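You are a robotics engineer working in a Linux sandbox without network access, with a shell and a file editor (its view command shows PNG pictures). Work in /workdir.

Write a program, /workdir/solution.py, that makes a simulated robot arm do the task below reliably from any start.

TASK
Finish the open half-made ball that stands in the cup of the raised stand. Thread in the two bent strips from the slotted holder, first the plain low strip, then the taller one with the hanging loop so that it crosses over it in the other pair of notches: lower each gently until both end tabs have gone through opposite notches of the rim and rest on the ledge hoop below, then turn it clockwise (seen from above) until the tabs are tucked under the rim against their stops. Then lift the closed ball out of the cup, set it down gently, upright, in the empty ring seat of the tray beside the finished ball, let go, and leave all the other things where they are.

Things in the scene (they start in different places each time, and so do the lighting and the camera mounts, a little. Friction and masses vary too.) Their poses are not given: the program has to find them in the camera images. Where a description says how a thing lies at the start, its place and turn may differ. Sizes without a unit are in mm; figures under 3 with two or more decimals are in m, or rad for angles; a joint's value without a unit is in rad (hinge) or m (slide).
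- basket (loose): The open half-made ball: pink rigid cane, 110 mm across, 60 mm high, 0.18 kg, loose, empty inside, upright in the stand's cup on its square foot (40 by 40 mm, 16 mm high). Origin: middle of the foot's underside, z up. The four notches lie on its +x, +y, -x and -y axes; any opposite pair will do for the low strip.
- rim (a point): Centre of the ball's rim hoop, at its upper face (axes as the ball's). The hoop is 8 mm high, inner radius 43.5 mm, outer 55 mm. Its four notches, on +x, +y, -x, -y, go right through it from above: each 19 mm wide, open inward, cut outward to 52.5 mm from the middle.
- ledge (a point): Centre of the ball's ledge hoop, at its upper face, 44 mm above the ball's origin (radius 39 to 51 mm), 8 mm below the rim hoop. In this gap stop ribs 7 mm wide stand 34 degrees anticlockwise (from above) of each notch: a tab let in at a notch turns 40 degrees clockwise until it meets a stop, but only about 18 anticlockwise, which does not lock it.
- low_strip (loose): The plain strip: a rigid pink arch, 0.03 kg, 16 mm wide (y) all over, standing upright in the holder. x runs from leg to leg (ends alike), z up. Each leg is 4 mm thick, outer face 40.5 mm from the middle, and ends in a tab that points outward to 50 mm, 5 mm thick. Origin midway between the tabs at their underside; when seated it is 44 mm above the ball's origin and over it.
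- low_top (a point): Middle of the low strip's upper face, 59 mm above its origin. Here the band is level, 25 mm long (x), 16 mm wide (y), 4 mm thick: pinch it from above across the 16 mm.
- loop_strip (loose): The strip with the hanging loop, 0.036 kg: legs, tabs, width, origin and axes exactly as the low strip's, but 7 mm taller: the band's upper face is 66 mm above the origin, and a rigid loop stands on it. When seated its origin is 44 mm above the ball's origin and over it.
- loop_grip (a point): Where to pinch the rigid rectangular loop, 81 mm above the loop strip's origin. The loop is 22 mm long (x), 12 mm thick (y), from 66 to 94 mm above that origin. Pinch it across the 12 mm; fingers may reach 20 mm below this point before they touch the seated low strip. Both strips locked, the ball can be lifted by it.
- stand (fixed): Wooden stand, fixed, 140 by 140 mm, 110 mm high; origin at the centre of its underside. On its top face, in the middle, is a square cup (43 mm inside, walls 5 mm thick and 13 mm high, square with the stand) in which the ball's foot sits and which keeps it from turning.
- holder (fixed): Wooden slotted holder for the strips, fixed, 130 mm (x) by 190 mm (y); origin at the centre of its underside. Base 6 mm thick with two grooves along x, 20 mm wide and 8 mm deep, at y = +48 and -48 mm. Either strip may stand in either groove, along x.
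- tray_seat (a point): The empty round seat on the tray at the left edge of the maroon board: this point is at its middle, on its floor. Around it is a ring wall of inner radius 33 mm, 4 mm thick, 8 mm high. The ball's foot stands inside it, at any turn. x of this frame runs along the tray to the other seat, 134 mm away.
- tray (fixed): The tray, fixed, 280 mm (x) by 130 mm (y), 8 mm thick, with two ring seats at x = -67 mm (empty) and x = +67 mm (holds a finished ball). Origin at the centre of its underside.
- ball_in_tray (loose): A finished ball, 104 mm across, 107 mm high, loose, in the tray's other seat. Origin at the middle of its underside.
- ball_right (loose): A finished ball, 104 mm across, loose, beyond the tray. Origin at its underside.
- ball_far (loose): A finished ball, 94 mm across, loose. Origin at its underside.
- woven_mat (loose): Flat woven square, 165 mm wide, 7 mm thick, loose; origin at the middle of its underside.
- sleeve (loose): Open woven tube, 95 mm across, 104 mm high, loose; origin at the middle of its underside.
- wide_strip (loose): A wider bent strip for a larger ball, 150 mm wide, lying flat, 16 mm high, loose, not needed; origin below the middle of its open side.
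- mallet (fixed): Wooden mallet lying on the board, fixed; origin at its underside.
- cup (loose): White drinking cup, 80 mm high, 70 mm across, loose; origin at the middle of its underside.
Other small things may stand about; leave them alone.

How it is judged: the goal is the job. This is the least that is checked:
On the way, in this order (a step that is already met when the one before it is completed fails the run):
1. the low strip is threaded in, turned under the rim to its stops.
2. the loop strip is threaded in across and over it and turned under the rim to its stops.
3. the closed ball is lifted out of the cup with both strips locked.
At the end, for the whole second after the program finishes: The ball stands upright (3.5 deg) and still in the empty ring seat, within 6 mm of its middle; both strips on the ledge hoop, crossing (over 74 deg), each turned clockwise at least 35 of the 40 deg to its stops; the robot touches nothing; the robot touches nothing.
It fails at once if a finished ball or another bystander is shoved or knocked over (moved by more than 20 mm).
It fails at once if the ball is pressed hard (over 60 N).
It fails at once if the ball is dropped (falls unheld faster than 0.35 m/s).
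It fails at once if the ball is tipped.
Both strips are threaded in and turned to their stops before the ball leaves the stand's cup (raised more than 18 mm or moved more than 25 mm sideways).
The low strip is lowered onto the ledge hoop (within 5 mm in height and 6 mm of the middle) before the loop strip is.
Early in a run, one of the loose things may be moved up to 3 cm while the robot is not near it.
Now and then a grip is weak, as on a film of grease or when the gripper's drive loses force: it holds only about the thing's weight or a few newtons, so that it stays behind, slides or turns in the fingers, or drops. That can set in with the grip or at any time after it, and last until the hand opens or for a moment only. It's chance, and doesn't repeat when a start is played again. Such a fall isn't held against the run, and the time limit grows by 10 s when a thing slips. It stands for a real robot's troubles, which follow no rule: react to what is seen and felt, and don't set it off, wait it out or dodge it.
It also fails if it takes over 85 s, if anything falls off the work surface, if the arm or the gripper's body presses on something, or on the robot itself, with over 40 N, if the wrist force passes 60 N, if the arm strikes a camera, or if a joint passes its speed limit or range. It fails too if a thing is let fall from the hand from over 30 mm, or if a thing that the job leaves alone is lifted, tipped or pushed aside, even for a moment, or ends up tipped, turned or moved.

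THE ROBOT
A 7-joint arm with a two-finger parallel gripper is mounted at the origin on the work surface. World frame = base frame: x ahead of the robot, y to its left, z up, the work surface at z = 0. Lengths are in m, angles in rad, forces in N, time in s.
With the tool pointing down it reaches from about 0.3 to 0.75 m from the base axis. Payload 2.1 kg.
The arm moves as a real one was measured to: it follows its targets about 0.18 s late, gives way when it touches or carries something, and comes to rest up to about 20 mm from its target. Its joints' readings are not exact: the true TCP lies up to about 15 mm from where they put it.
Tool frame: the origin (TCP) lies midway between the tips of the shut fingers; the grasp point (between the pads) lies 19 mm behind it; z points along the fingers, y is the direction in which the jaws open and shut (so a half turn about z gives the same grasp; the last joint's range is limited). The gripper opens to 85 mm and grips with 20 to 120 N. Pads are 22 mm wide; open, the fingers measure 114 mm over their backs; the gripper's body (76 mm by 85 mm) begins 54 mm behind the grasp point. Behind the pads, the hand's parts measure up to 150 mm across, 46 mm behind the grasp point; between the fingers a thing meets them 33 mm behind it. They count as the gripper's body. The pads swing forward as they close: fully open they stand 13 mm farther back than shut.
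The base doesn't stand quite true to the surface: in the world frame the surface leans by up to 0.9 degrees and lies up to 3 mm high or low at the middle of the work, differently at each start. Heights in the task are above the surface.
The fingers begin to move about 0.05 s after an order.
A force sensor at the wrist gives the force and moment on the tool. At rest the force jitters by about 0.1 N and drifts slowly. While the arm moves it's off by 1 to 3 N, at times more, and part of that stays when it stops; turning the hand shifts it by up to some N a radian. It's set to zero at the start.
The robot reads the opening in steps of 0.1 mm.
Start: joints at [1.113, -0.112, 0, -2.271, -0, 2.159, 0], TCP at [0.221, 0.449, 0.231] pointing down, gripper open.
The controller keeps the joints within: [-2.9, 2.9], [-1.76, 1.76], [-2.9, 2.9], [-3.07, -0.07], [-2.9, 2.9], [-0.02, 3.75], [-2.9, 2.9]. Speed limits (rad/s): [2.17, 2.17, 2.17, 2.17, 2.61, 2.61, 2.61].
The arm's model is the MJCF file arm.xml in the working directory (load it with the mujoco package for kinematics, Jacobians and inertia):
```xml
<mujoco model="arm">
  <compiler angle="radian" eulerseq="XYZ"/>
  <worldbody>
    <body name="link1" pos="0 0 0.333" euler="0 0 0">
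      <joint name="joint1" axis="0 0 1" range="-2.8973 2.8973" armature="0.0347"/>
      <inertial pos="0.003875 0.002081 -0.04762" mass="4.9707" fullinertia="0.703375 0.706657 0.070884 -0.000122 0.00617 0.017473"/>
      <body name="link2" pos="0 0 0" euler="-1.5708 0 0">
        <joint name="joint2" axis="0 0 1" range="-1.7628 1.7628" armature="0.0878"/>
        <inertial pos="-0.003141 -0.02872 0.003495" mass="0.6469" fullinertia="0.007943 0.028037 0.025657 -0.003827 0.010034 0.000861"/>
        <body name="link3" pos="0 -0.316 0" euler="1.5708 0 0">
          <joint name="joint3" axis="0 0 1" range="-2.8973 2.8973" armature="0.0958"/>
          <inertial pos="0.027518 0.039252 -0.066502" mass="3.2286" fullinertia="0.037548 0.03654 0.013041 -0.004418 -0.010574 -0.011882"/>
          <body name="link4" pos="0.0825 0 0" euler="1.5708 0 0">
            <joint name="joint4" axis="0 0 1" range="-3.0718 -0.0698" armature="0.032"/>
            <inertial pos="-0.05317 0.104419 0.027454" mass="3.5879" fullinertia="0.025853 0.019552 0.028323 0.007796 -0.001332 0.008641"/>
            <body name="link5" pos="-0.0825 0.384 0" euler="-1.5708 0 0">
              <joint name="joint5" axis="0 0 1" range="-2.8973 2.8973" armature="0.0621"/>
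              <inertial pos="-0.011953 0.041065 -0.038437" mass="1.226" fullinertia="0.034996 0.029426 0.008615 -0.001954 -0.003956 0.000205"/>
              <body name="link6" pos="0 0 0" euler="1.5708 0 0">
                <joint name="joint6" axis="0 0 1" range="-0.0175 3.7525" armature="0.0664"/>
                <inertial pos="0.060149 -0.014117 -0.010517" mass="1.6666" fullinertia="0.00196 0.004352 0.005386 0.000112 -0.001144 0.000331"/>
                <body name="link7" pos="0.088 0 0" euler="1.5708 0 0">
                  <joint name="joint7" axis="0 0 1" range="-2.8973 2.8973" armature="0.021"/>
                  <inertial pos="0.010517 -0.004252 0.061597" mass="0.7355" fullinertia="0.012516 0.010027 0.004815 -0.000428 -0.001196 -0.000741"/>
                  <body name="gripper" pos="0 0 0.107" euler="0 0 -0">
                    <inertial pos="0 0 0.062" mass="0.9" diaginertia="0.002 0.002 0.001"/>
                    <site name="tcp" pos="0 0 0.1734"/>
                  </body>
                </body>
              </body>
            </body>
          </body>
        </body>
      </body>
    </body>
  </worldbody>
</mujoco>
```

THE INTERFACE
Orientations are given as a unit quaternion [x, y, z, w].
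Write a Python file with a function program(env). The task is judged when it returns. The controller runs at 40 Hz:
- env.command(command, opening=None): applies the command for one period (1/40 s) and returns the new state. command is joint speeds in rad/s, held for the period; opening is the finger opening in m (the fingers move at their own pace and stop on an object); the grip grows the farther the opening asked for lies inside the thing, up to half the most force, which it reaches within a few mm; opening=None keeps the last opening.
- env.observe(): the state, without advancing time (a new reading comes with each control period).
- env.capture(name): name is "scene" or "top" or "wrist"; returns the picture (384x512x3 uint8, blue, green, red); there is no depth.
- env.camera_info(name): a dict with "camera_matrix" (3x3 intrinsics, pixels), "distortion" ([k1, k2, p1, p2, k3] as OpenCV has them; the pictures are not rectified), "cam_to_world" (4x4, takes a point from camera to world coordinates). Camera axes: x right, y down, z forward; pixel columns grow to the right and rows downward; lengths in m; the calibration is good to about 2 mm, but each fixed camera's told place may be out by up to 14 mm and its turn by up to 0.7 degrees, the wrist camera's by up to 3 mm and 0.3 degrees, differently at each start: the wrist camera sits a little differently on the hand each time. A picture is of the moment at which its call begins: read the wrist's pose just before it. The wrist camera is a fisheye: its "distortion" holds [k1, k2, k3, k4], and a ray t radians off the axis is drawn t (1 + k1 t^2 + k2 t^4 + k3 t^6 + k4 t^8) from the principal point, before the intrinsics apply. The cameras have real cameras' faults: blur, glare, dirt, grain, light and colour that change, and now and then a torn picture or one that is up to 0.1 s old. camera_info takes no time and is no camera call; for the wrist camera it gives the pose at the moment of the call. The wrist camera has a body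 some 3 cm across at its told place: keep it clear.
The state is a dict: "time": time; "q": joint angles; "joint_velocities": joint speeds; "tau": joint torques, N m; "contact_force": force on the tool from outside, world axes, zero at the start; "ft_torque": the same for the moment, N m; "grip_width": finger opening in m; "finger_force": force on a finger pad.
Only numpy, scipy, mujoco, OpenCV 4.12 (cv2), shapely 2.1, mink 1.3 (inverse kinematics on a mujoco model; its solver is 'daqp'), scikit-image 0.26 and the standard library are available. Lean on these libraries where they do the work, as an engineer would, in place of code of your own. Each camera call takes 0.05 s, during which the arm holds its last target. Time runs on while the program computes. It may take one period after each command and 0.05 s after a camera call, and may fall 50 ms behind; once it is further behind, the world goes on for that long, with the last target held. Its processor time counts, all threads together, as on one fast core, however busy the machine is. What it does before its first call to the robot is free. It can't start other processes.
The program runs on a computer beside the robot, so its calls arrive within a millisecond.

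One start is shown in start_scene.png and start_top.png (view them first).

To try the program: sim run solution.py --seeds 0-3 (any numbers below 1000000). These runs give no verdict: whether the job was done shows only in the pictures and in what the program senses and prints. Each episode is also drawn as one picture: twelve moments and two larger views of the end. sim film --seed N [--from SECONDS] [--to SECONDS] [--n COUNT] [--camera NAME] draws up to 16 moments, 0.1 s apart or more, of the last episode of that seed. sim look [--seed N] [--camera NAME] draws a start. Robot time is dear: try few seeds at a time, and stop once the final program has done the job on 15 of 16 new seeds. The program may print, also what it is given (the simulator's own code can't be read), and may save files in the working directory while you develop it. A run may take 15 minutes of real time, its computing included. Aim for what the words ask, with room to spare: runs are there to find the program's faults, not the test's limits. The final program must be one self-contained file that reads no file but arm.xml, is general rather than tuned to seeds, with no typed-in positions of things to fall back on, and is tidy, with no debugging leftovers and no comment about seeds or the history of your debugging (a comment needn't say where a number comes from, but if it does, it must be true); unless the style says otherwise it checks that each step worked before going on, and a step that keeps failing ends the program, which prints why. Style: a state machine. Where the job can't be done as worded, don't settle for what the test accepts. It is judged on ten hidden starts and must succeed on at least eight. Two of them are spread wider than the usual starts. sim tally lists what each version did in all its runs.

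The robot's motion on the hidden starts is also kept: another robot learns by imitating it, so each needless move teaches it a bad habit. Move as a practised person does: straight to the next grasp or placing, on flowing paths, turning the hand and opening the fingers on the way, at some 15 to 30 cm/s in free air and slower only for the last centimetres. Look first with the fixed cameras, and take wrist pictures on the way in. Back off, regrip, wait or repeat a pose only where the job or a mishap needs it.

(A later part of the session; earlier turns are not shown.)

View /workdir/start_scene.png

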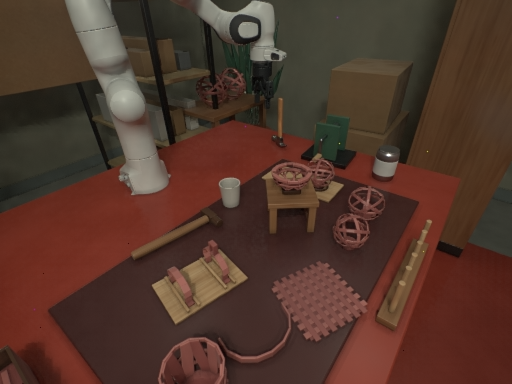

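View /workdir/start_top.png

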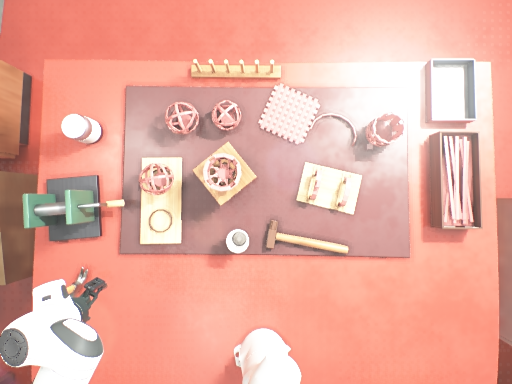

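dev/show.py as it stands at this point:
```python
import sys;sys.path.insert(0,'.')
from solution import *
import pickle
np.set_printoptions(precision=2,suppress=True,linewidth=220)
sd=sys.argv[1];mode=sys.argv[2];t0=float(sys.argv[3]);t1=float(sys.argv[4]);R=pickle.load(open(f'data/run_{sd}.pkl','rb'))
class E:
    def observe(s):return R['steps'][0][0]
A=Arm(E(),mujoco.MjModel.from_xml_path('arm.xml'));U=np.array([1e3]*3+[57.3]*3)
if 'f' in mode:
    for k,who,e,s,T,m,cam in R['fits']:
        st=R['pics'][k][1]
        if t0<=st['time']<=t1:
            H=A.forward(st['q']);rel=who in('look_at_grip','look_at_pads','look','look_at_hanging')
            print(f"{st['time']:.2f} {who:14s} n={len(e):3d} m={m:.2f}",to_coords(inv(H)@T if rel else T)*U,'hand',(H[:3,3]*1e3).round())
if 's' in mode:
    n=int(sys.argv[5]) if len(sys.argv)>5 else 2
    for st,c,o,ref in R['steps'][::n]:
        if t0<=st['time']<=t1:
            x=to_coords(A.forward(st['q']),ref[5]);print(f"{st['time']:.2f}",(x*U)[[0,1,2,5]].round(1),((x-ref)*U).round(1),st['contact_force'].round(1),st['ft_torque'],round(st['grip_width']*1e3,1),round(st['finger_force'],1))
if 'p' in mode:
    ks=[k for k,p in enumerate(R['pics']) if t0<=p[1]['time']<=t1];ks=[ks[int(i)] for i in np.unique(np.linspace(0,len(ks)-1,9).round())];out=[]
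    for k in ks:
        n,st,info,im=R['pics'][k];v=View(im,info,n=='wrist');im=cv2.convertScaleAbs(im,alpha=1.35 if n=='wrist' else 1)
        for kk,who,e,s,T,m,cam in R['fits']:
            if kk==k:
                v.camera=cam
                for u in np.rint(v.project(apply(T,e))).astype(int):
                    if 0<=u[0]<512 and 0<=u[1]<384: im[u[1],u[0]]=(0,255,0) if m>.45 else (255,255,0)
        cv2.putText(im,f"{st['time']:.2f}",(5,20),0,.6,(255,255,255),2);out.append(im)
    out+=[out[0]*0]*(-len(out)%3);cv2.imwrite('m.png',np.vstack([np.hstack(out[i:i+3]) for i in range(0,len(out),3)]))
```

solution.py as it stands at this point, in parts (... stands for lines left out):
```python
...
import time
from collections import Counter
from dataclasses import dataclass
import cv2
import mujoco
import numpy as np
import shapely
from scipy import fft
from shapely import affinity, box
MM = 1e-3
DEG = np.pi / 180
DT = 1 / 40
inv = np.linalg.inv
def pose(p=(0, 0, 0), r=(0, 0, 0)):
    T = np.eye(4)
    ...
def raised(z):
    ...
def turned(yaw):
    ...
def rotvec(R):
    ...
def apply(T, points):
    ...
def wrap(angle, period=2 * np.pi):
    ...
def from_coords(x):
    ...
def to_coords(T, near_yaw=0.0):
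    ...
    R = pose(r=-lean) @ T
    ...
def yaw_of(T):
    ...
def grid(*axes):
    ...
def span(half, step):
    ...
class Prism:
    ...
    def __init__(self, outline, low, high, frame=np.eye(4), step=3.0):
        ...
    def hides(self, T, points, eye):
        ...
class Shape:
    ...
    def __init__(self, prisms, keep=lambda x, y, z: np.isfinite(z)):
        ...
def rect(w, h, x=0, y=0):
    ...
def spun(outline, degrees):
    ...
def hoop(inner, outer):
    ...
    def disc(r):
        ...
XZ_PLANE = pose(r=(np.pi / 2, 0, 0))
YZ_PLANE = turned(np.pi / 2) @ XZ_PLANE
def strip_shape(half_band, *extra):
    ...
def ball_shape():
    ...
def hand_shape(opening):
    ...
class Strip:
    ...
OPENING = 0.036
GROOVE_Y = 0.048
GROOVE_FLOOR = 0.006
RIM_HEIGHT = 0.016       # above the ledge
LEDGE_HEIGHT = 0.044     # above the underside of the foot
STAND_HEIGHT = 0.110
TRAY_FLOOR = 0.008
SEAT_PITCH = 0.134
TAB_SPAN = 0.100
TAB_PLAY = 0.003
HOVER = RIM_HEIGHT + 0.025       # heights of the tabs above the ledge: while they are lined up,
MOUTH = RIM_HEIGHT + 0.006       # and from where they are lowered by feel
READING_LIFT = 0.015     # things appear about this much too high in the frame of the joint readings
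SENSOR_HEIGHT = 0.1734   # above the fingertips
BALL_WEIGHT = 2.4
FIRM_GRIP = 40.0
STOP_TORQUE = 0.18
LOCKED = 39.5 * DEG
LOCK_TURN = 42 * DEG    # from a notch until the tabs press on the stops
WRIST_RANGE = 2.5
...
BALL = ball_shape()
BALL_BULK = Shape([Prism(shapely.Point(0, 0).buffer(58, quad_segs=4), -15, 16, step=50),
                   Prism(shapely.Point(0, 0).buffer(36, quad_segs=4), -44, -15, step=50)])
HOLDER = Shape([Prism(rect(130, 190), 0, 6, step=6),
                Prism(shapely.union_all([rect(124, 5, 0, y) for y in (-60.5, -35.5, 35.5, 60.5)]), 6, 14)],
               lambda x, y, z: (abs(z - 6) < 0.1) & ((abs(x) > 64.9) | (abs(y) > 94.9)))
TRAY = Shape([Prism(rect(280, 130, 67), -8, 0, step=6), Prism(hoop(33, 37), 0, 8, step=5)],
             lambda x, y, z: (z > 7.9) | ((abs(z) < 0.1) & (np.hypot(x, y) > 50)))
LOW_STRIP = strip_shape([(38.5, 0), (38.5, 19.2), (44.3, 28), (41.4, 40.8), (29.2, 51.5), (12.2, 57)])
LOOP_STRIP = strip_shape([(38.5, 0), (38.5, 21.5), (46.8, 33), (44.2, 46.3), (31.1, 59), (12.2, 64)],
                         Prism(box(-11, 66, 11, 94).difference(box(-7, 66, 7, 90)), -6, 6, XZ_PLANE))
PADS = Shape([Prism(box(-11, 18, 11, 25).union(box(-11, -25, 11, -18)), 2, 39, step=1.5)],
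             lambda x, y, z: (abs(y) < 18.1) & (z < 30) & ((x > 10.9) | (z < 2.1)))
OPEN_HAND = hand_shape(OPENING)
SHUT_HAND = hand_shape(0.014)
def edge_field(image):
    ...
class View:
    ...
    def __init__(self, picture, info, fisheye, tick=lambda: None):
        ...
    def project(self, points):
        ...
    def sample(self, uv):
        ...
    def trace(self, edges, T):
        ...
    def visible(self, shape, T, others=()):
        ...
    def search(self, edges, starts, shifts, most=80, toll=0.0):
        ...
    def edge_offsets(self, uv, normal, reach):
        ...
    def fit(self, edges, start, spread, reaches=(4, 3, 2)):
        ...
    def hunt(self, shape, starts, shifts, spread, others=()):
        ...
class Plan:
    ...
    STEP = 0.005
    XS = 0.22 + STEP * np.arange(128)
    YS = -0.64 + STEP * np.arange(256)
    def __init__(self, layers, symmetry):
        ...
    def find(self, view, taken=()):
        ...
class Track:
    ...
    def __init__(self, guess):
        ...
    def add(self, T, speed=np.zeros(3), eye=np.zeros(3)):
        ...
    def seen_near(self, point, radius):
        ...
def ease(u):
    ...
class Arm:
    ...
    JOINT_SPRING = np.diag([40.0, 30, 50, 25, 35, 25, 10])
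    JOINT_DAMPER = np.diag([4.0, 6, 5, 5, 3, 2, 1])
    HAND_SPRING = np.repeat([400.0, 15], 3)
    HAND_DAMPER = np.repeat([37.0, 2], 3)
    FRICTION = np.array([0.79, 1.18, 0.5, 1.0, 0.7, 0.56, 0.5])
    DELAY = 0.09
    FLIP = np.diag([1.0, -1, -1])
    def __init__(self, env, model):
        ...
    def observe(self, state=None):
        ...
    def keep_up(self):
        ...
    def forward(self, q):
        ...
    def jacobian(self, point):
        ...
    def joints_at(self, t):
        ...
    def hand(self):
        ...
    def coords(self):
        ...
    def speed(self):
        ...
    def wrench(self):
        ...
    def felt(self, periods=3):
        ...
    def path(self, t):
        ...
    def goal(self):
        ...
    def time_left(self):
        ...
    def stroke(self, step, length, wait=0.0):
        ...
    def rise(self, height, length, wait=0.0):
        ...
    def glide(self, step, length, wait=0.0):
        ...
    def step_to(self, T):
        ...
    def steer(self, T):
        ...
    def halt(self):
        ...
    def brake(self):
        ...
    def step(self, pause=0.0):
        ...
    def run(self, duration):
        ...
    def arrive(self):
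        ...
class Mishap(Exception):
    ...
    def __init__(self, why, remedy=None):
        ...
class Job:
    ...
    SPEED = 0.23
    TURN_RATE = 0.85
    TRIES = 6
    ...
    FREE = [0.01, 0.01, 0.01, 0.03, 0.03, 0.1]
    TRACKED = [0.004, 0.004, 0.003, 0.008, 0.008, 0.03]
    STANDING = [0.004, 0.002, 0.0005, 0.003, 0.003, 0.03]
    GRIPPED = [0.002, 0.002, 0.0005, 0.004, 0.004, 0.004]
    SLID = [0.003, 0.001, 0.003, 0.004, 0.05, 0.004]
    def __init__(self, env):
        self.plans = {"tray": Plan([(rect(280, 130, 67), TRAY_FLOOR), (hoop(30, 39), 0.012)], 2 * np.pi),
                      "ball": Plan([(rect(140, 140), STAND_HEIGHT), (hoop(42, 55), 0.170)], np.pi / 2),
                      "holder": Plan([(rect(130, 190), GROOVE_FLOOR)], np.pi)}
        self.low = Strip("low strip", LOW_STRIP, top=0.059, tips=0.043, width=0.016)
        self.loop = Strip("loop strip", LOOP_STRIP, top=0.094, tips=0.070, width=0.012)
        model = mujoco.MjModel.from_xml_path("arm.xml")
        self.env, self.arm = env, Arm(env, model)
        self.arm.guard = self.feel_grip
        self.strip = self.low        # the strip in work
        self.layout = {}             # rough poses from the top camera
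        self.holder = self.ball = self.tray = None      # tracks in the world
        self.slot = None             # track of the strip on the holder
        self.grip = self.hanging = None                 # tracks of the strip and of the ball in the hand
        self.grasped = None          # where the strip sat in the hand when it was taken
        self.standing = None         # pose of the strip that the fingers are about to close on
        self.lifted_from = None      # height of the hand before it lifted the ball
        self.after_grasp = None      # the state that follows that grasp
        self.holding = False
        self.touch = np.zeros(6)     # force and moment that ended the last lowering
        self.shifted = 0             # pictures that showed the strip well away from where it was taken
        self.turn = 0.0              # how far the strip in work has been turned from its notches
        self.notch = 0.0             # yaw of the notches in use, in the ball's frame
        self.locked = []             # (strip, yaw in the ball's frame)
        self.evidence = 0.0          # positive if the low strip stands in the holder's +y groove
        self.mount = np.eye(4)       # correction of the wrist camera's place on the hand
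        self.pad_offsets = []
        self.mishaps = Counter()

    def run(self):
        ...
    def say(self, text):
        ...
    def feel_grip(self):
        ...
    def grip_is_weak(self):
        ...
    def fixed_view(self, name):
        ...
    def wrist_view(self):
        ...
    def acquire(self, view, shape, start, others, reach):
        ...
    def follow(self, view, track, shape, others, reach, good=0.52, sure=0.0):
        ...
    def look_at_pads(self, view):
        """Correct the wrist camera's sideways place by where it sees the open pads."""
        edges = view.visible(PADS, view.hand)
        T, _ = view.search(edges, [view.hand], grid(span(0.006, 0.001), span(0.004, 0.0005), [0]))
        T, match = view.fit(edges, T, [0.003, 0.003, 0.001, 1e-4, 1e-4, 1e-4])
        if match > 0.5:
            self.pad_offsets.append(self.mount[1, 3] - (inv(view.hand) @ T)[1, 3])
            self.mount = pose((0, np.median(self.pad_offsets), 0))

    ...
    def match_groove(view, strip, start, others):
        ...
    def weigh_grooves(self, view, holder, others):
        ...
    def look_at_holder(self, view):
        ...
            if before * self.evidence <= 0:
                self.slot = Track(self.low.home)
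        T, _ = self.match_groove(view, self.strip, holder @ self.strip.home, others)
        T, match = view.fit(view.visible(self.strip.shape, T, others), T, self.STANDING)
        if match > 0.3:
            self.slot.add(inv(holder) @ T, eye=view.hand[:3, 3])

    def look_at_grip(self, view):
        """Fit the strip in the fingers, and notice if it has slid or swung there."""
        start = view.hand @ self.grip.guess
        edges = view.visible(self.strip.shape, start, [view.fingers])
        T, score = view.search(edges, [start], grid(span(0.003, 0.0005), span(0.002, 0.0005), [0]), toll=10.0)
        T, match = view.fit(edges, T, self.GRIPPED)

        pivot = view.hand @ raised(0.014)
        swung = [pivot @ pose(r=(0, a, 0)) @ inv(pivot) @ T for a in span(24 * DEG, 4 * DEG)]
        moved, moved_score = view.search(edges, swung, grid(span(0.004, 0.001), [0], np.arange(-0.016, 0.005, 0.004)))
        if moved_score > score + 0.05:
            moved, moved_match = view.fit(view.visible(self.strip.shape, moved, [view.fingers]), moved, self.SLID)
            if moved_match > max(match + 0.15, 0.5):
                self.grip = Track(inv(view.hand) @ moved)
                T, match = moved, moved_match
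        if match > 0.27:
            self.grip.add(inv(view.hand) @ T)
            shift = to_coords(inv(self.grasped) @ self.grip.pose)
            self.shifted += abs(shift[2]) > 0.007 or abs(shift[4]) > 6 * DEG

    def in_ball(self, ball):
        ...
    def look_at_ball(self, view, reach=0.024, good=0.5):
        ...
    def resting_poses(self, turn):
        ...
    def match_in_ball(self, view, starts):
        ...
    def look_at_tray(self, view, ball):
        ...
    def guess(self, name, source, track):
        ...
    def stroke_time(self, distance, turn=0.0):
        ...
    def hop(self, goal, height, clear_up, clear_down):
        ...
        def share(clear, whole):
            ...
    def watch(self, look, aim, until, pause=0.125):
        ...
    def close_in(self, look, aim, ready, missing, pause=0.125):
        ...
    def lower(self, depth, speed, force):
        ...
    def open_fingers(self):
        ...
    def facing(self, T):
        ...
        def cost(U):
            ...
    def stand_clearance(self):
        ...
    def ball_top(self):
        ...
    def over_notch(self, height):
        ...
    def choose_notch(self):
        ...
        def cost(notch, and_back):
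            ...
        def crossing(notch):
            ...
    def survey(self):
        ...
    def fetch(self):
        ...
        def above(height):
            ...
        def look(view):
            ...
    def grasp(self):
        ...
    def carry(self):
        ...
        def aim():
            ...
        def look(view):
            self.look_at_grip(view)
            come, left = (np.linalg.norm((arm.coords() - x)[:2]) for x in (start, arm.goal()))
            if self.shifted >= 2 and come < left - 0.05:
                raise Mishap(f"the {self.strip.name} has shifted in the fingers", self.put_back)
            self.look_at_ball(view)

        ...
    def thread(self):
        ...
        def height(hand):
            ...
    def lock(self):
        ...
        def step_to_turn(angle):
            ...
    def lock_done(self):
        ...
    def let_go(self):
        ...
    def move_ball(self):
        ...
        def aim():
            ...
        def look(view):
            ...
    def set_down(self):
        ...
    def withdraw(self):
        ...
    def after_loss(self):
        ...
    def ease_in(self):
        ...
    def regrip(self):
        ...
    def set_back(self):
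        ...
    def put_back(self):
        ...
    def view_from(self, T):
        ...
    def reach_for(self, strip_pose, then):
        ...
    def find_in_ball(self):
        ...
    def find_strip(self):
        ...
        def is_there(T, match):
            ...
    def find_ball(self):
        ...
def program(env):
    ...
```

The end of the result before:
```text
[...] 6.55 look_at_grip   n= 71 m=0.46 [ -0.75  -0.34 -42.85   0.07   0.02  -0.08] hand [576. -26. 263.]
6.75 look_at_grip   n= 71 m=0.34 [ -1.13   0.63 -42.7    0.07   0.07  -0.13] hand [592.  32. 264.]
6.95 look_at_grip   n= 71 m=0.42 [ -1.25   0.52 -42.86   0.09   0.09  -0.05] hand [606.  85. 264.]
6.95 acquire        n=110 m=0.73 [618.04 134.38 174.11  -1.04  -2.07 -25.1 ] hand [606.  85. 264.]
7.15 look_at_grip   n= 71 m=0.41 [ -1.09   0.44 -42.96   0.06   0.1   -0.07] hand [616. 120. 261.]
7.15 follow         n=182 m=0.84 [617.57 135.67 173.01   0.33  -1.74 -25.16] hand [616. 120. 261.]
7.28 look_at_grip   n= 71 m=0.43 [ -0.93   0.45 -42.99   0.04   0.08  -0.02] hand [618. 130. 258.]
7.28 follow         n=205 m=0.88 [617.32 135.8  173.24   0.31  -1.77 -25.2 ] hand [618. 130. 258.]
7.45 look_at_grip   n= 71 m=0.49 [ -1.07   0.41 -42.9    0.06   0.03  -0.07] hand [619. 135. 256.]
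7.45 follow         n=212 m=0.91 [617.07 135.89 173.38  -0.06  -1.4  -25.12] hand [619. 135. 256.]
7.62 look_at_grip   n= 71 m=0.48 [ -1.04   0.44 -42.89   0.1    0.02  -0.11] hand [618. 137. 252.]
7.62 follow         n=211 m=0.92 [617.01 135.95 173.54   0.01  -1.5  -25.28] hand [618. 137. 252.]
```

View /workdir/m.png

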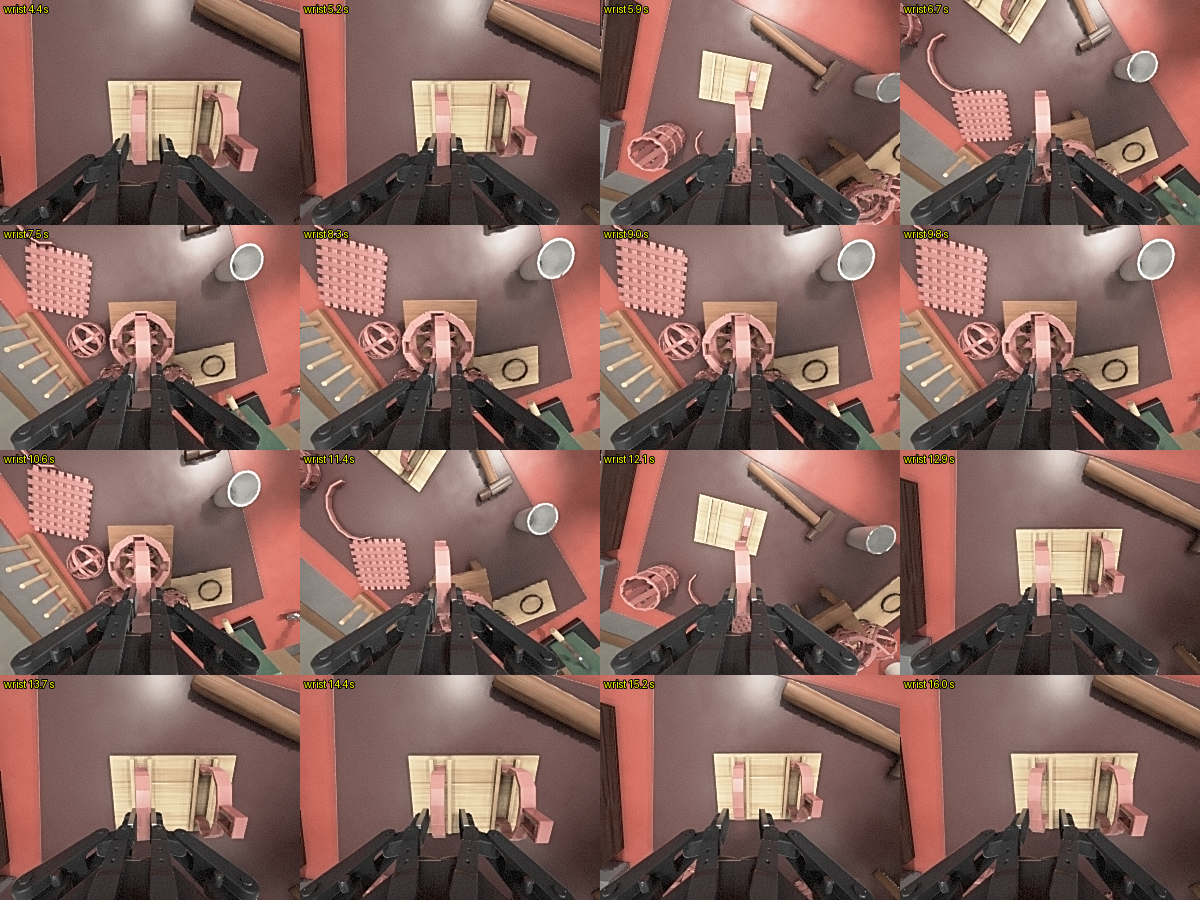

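```bash
cd /workdir && ls -t pics/part_*_119.png; python - <<'E'
import cv2,numpy as np,glob,os
im=cv2.imread('m.png');out=[]
for i in (0,1,2,3,4,5,6,7,9,12,13,15):
    t=im[i//4*225:i//4*225+225,i%4*300:i%4*300+300];out.append(cv2.resize(t[70:190,110:180],None,fx=4.4,fy=4.4,interpolation=cv2.INTER_CUBIC))
cv2.imwrite('m2.png',np.vstack([np.hstack(out[:6]),np.hstack(out[6:])]))
E
```

View /workdir/m2.png

```text
pics/part_3_119.png
```

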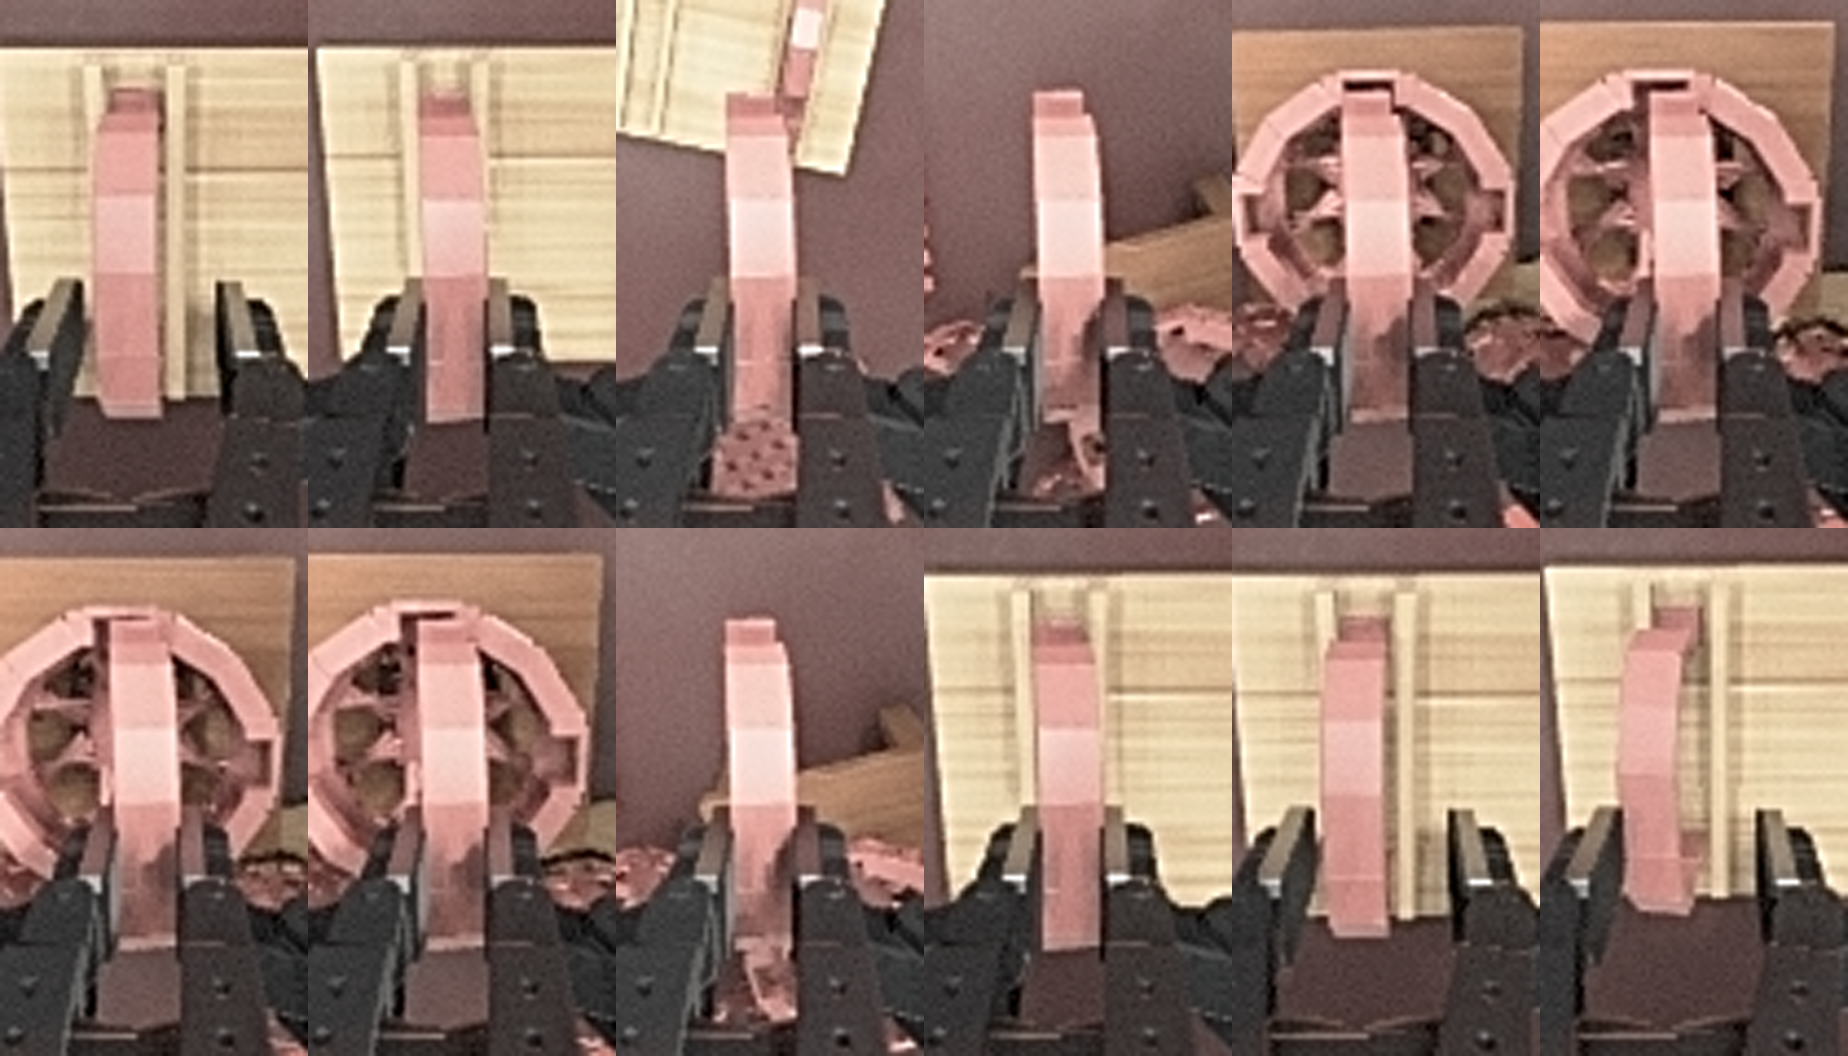

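```bash
cd /workdir && cat > dev/an12.py <<'E'
import sys;sys.path.insert(0,'.')
from solution import *
import pickle
M=mujoco.MjModel.from_xml_path('arm.xml');X=[]
for sd in [119,121,108,112]+list(range(29)):
    R=pickle.load(open(f'data/run_{sd}.pkl','rb'));S=R['steps']
    class E:
        def observe(s):return S[0][0]
    A=Arm(E(),M);o=[]
    for n,st,info,im in [p for p in R['pics'][2:] if abs(p[1]['grip_width']-OPENING)<MM][:9]:
        v=View(im,info,True);H=A.forward(st['q']);e=v.visible(PADS,H)
        T,_=v.search(e,[H],grid(span(.012,.001),span(.008,.0005),[0]));T,m=v.fit(e,T,[.003,.003,.001,1e-4,1e-4,1e-4]);o.append([*(inv(H)@T)[:3,3]*1e3,m,st['grip_width']*1e3,st['time']])
    o=np.array(o);X.append(np.median(o,0));print(sd,f"x {X[-1][0]:.1f} z {X[-1][2]:.1f} t0 {o[0,5]:.2f} w0 {o[0,4]:.1f}|",*[f"{r[0]:.0f},{r[1]:+.1f}({r[3]*100:.0f})" for r in o])
print(np.mean(X,0),np.std(X,0))
E
python dev/an12.py; python dev/show.py 119 p 0.5 1.8
```

View /workdir/m.png

```text
119 x 6.3 z -2.0 t0 0.57 w0 36.1| -1,+1.3(73) 5,+1.0(89) 6,+1.1(96) 6,+1.0(95) 7,+1.1(93) 6,+1.0(88) 7,+1.1(88) 6,+1.0(79) 7,+1.1(80)
121 x 1.4 z -1.8 t0 0.88 w0 36.0| 2,+2.1(90) 2,+2.1(92) 2,+2.1(93) 1,+2.3(87) 1,+2.2(87) 3,+2.3(91) 1,+2.4(98) 1,+2.3(94) -1,+2.1(83)
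108 x 5.5 z -2.0 t0 0.57 w0 36.1| 4,-0.1(91) 4,+0.1(88) 4,+0.3(79) 6,-0.2(60) 6,+0.2(68) 6,-0.1(72) 6,-0.1(90) 6,+0.0(84) 5,+0.2(83)
112 x 2.9 z -1.8 t0 0.58 w0 36.1| 2,+1.9(95) 3,+2.0(92) 3,+2.1(87) 4,+2.1(89) 2,+2.2(66) 4,+2.1(90) 3,+2.2(91) 3,+2.3(96) 3,+2.2(82)
0 x 4.7 z -0.9 t0 0.87 w0 36.0| 5,+1.6(80) 5,+1.7(96) 1,+0.9(71) 3,+1.6(85) 4,+1.7(79) 5,+1.4(94) 5,+1.5(84) 5,+1.4(95) 4,+1.4(89)
1 x 4.5 z -1.6 t0 0.72 w0 36.0| 4,-1.7(91) 4,-1.7(92) 4,-1.6(94) 5,-1.7(88) 5,-1.6(92) 5,-1.6(93) 5,-1.6(79) 4,-1.4(69) 5,-1.6(82)
2 x 5.4 z -1.8 t0 0.71 w0 36.0| 4,+0.8(88) 5,+0.9(90) 6,+0.9(87) 5,+0.8(82) 6,+0.9(79) 6,+0.9(61) 7,+0.9(78) 5,+0.8(73) 5,+0.8(89)
3 x 3.4 z -1.5 t0 0.72 w0 36.0| 3,+0.3(86) 2,+0.6(86) 3,+0.5(77) 4,+0.6(94) 2,+0.7(96) 4,+0.8(89) 4,+0.7(91) 4,+0.7(83) 3,+0.6(88)
4 x 2.8 z -2.0 t0 0.69 w0 36.0| 2,+0.3(87) 2,+0.4(83) 3,+0.5(72) 3,+0.4(73) 2,+0.6(78) 2,+0.7(71) 3,+0.5(67) 3,+0.5(68) 3,+0.6(62)
5 x 1.4 z -1.7 t0 0.71 w0 36.0| 0,+1.1(79) 0,+1.0(77) 1,+1.2(63) 1,+1.1(65) 2,+1.2(72) 2,+1.2(78) 2,+1.2(69) 3,+1.0(77) -3,+0.6(49)
6 x 3.1 z -0.8 t0 0.68 w0 36.0| 3,+1.2(94) 3,+1.3(90) 3,+1.4(80) 3,+1.3(92) 3,+1.4(76) 3,+1.3(91) 3,+1.4(90) 4,+1.6(87) 3,+1.4(80)
7 x 3.0 z -1.7 t0 0.69 w0 36.0| 3,-0.5(82) 3,-0.4(89) 4,-0.5(90) 3,-0.4(80) 3,-0.1(88) 3,-0.4(81) 4,-0.6(73) 3,-0.4(93) 2,-0.3(94)
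8 x 4.1 z -2.1 t0 0.68 w0 36.0| 3,-0.8(95) 3,-0.7(97) 4,-0.6(94) 4,-0.8(88) 3,-0.6(84) 4,-0.6(78) 5,-0.8(88) 5,-0.7(78) 4,-0.8(76)
9 x 3.3 z -1.8 t0 0.80 w0 36.0| 3,+1.7(87) 4,+1.7(89) 3,+1.6(86) 4,+1.8(78) 3,+1.6(90) 4,+1.6(89) 3,+1.6(77) 4,+1.6(83) 3,+1.5(80)
10 x 5.3 z -2.2 t0 0.87 w0 36.0| 4,-1.5(97) 5,-1.4(92) 5,-1.5(84) 5,-1.3(85) 5,-1.3(78) 6,-1.4(73) 6,-1.4(78) 5,-1.3(84) 6,-1.4(75)
11 x 5.7 z -1.6 t0 0.91 w0 36.0| 5,+1.3(85) 5,+1.4(83) 6,+1.3(75) 6,+1.2(76) 5,+1.4(73) 7,+1.0(78) 7,+1.2(67) 1,+2.3(64) 6,+1.0(72)
12 x 2.1 z -1.7 t0 0.57 w0 36.1| 1,+0.1(88) 2,+0.1(87) 2,+0.1(89) 3,+0.0(93) 3,+0.2(78) 2,+0.1(75) 3,+0.1(73) 2,+0.2(90) 2,+0.2(92)
13 x 2.9 z -1.6 t0 0.57 w0 36.1| 2,+1.9(93) 2,+2.0(88) 3,+2.0(97) 3,+1.9(90) 3,+2.0(95) 4,+2.1(89) 5,+2.0(97) 4,+2.1(64) 4,+2.0(91)
14 x 4.1 z -1.7 t0 0.88 w0 36.0| 4,+1.1(88) 4,+1.2(98) 4,+1.1(86) 4,+1.3(81) 6,+1.1(69) 6,+1.0(71) 6,+1.0(74) 4,+0.9(92) 4,+1.3(98)
15 x 2.7 z -1.4 t0 0.86 w0 36.0| 3,-2.5(86) 3,-2.3(93) 3,-2.3(87) 2,-2.3(89) 3,-2.2(99) -2,-1.1(78) 4,-2.6(86) 3,-2.6(87) -1,-1.1(68)
16 x 5.1 z -2.0 t0 0.91 w0 36.0| 4,-0.0(87) 4,-0.1(93) 6,-0.3(91) 5,-0.3(95) 5,-0.1(91) 5,-0.2(83) 6,-0.2(91) 5,-0.2(84) 5,-0.2(91)
17 x 1.9 z -1.6 t0 0.88 w0 36.0| 0,-0.2(86) 1,-0.1(88) 2,-0.1(88) 1,-0.1(86) 2,-0.1(93) 2,-0.1(89) 2,-0.0(84) 2,-0.2(75) 1,-0.2(97)
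18 x 5.2 z -1.4 t0 0.81 w0 36.0| 5,+0.8(89) 5,+0.8(71) 6,+0.8(70) 5,+0.8(87) 5,+0.9(74) 6,+0.8(83) 6,+0.9(94) 4,+0.9(88) 5,+0.7(86)
19 x 4.0 z -2.3 t0 0.57 w0 36.1| 3,-1.2(76) 3,-1.2(79) 4,-1.1(83) 4,-1.4(77) 4,-1.2(78) 4,-1.2(77) 4,-1.2(79) 5,-1.3(80) 4,-1.0(92)
20 x 3.2 z -1.8 t0 0.87 w0 36.0| 3,+0.5(96) 3,+0.6(98) 3,+0.5(88) 3,+0.5(80) 4,+0.4(88) 4,+0.5(89) 3,+0.5(93) 3,+0.6(74) 3,+0.6(88)
21 x 2.1 z -1.9 t0 0.57 w0 36.1| 1,+0.4(87) 2,+0.4(86) 2,+0.5(86) 2,+0.5(76) 3,+0.6(82) 2,+0.5(94) 2,+0.5(98) 2,+0.5(98) 2,+0.7(97)
22 x 4.5 z -1.9 t0 0.80 w0 36.0| 4,+0.8(89) 4,+0.9(70) 4,+0.9(67) 5,+0.9(79) 5,+0.9(78) 5,+1.1(72) 4,+0.8(70) 5,+0.9(71) 5,+0.8(79)
23 x 3.2 z -0.5 t0 0.86 w0 36.0| 3,+0.8(95) 3,+0.8(98) 4,+0.7(79) -1,+1.9(83) 5,+0.6(85) 5,+0.5(94) 3,+0.7(87) 1,+0.4(91) 2,+0.8(90)
24 x -0.4 z -1.3 t0 0.53 w0 36.1| -1,-1.9(87) -1,-1.8(90) -1,-1.4(97) -0,-1.9(79) -1,-1.5(74) 2,-1.8(84) 2,-1.8(78) 1,-1.7(91) 0,-1.8(68)
25 x 4.3 z -1.9 t0 0.59 w0 36.1| 3,-1.4(80) 4,-1.5(81) 4,-1.4(93) 4,-1.4(85) 5,-1.4(95) 4,-1.3(90) 1,-0.2(60) 6,-1.6(72) 6,-1.7(78)
26 x 5.8 z -1.9 t0 0.53 w0 36.1| 5,-0.3(89) 5,-0.3(88) 6,-0.2(95) 6,-0.2(90) 6,-0.3(88) 5,-0.1(93) 7,-0.2(79) 6,-0.2(88) 6,-0.3(68)
27 x 1.8 z -1.6 t0 0.62 w0 36.1| 2,+2.2(96) 2,+2.3(95) -0,+3.0(76) 4,+2.0(73) -3,+3.8(80) 4,+2.0(77) -1,+3.4(62) 4,+2.0(66) 4,+1.9(76)
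28 x -1.8 z -1.1 t0 0.57 w0 36.1| -5,-0.4(48) 2,-1.0(61) 2,-1.0(66) 2,-1.0(61) 2,-1.0(57) -3,-0.1(46) -2,+0.4(64) -3,+0.4(61) -2,+0.4(52)
[ 3.43538894  0.3430216  -1.66110093  0.84067548 36.          1.81691515] [1.77112968 1.21001315 0.38714968 0.07013223 0.         0.12851374]
```

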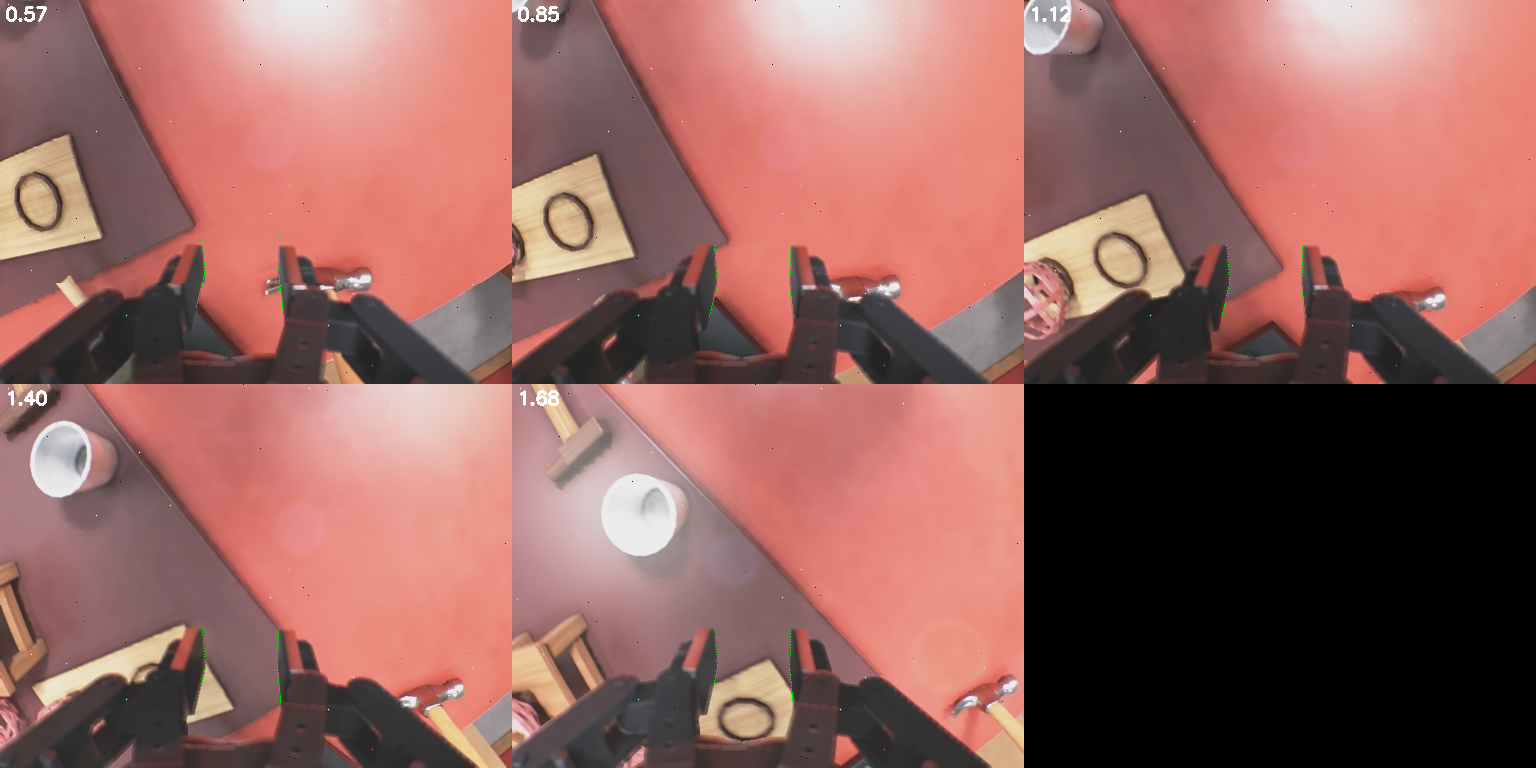

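```bash
cd /workdir && cp solution.py dev/v21.py && cat > dev/edit.py <<'E'
s=open('solution.py').read()
def R(a,b):
    global s
    assert s.count(a)==1,(s.count(a),a)
    s=s.replace(a,b)
R('''        T, _ = view.search(edges, [view.hand], grid(span(0.006, 0.001), span(0.004, 0.0005), [0]))
        T, match = view.fit(edges, T, [0.003, 0.003, 0.001, 1e-4, 1e-4, 1e-4])
        if match > 0.5:
            self.pad_offsets.append(self.mount[1, 3] - (inv(view.hand) @ T)[1, 3])
''','''        told = view.hand @ self.mount
        T, _ = view.search(edges, [told], grid(span(0.008, 0.001), span(0.004, 0.0005), [0]))
        T, match = view.fit(edges, T, [0.003, 0.003, 0.001, 1e-4, 1e-4, 1e-4])
        offset = -(inv(told) @ T)[1, 3]
        if match > 0.55 and abs(offset) < 0.004:
            self.pad_offsets.append(offset)
        if len(self.pad_offsets) >= 3:
''')
R("grid(span(0.003, 0.0005), span(0.002, 0.0005), [0]), toll=10.0)","grid(*[span(0.003, 0.0005)] * 2, [0]), toll=10.0)")
R('''        self.lifted_from = None      # height of the hand before it lifted the ball
        self.after_grasp = None      # the state that follows that grasp
''','''        self.after_grasp = None      # the state that follows that grasp
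        self.lifted_from = None      # height of the hand before it lifted the ball
''')
open('solution.py','w').write(s)
E
python dev/edit.py; cat > dev/an13.py <<'E'
import sys;sys.path.insert(0,'.');sys.path.insert(0,'dev')
from solution import *
import solution,v21,pickle
M=mujoco.MjModel.from_xml_path('arm.xml')
for sd in [119,121,108,112,0,5,11,15,23,27,28]:
    R=pickle.load(open(f'data/run_{sd}.pkl','rb'));S=R['steps']
    class E:
        def observe(s):return S[0][0]
    A=Arm(E(),M);P=[p for p in R['pics'][2:] if abs(p[1]['grip_width']-OPENING)<MM][:9];o=[]
    for mod in (v21,solution):
      for bad in (0,.006,-.006):
        j=mod.Job.__new__(mod.Job);j.mount=np.eye(4);j.pad_offsets=[]
        for i,(n,st,info,im) in enumerate(P):
            if len(j.pad_offsets)>=5: break
            v=View(im,info,True);H=A.forward(st['q']);v.hand=H;v.camera=H@j.mount@pose((0,bad*(i==0)*.8,0))@inv(H)@v.camera;j.look_at_pads(v)
        o.append(f"{j.mount[1,3]*1e3:+5.1f}")
    print(sd,'old',*o[:3],'new',*o[3:])
# in-hand fits with the wider sideways search
D=[]
for sd in [119,121,0,14,15,17,20,21,23,25,26,27]:
    R=pickle.load(open(f'data/run_{sd}.pkl','rb'));seen=set()
    for k,who,e,s,T,m,cam in R['fits']:
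        if who!='look_at_grip' or k in seen: continue
        seen.add(k);n,st,info,im=R['pics'][k];H=A.forward(st['q']);G=from_coords(to_coords(inv(H)@T)*[1,0,1,0,1,0]);sh=LOOP_STRIP if G[2,3]<-.06 else LOW_STRIP
        v=View(im,info,True);v.camera=cam;ed=v.visible(sh,H@G,[(SHUT_HAND,H)]);W,_=v.search(ed,[H@G],grid(*[span(.003,.0005)]*2,[0]),toll=10.);D.append((inv(H)@v.fit(ed,W,Job.GRIPPED)[0])[1,3]*1e3)
print(len(D),np.percentile(np.abs(D),[50,90,99,100]))
E
python dev/an13.py
```

```text
119 old  -1.1  -1.0  -1.0 new  -1.1  -1.0  -1.0
121 old  -2.1  -2.2  -2.1 new  -2.1  -2.2  -2.1
108 old  -0.1  -0.3  -0.1 new  -0.1  -0.1  -0.1
112 old  -2.1  -2.1  -2.1 new  -2.1  -2.1  -2.1
0 old  -1.6  -1.7  -1.2 new  -1.6  -1.6  -1.6
5 old  -1.1  -1.1  -1.0 new  -1.1  -1.2  -1.1
11 old  -1.3  -1.4  -1.3 new  -1.3  -1.3  -1.3
15 old  +2.3  +2.3  +2.3 new  +2.3  +2.3  +2.3
23 old  -0.8  -0.8  -0.7 new  -0.8  -0.7  -0.7
27 old  -2.2  -2.0  -2.0 new  -2.3  -2.3  -2.3
28 old  +1.0  +1.0  +1.0 new  +1.0  +1.0  +1.0
357 [0.16927938 0.60433014 0.91124251 1.01031398]
```

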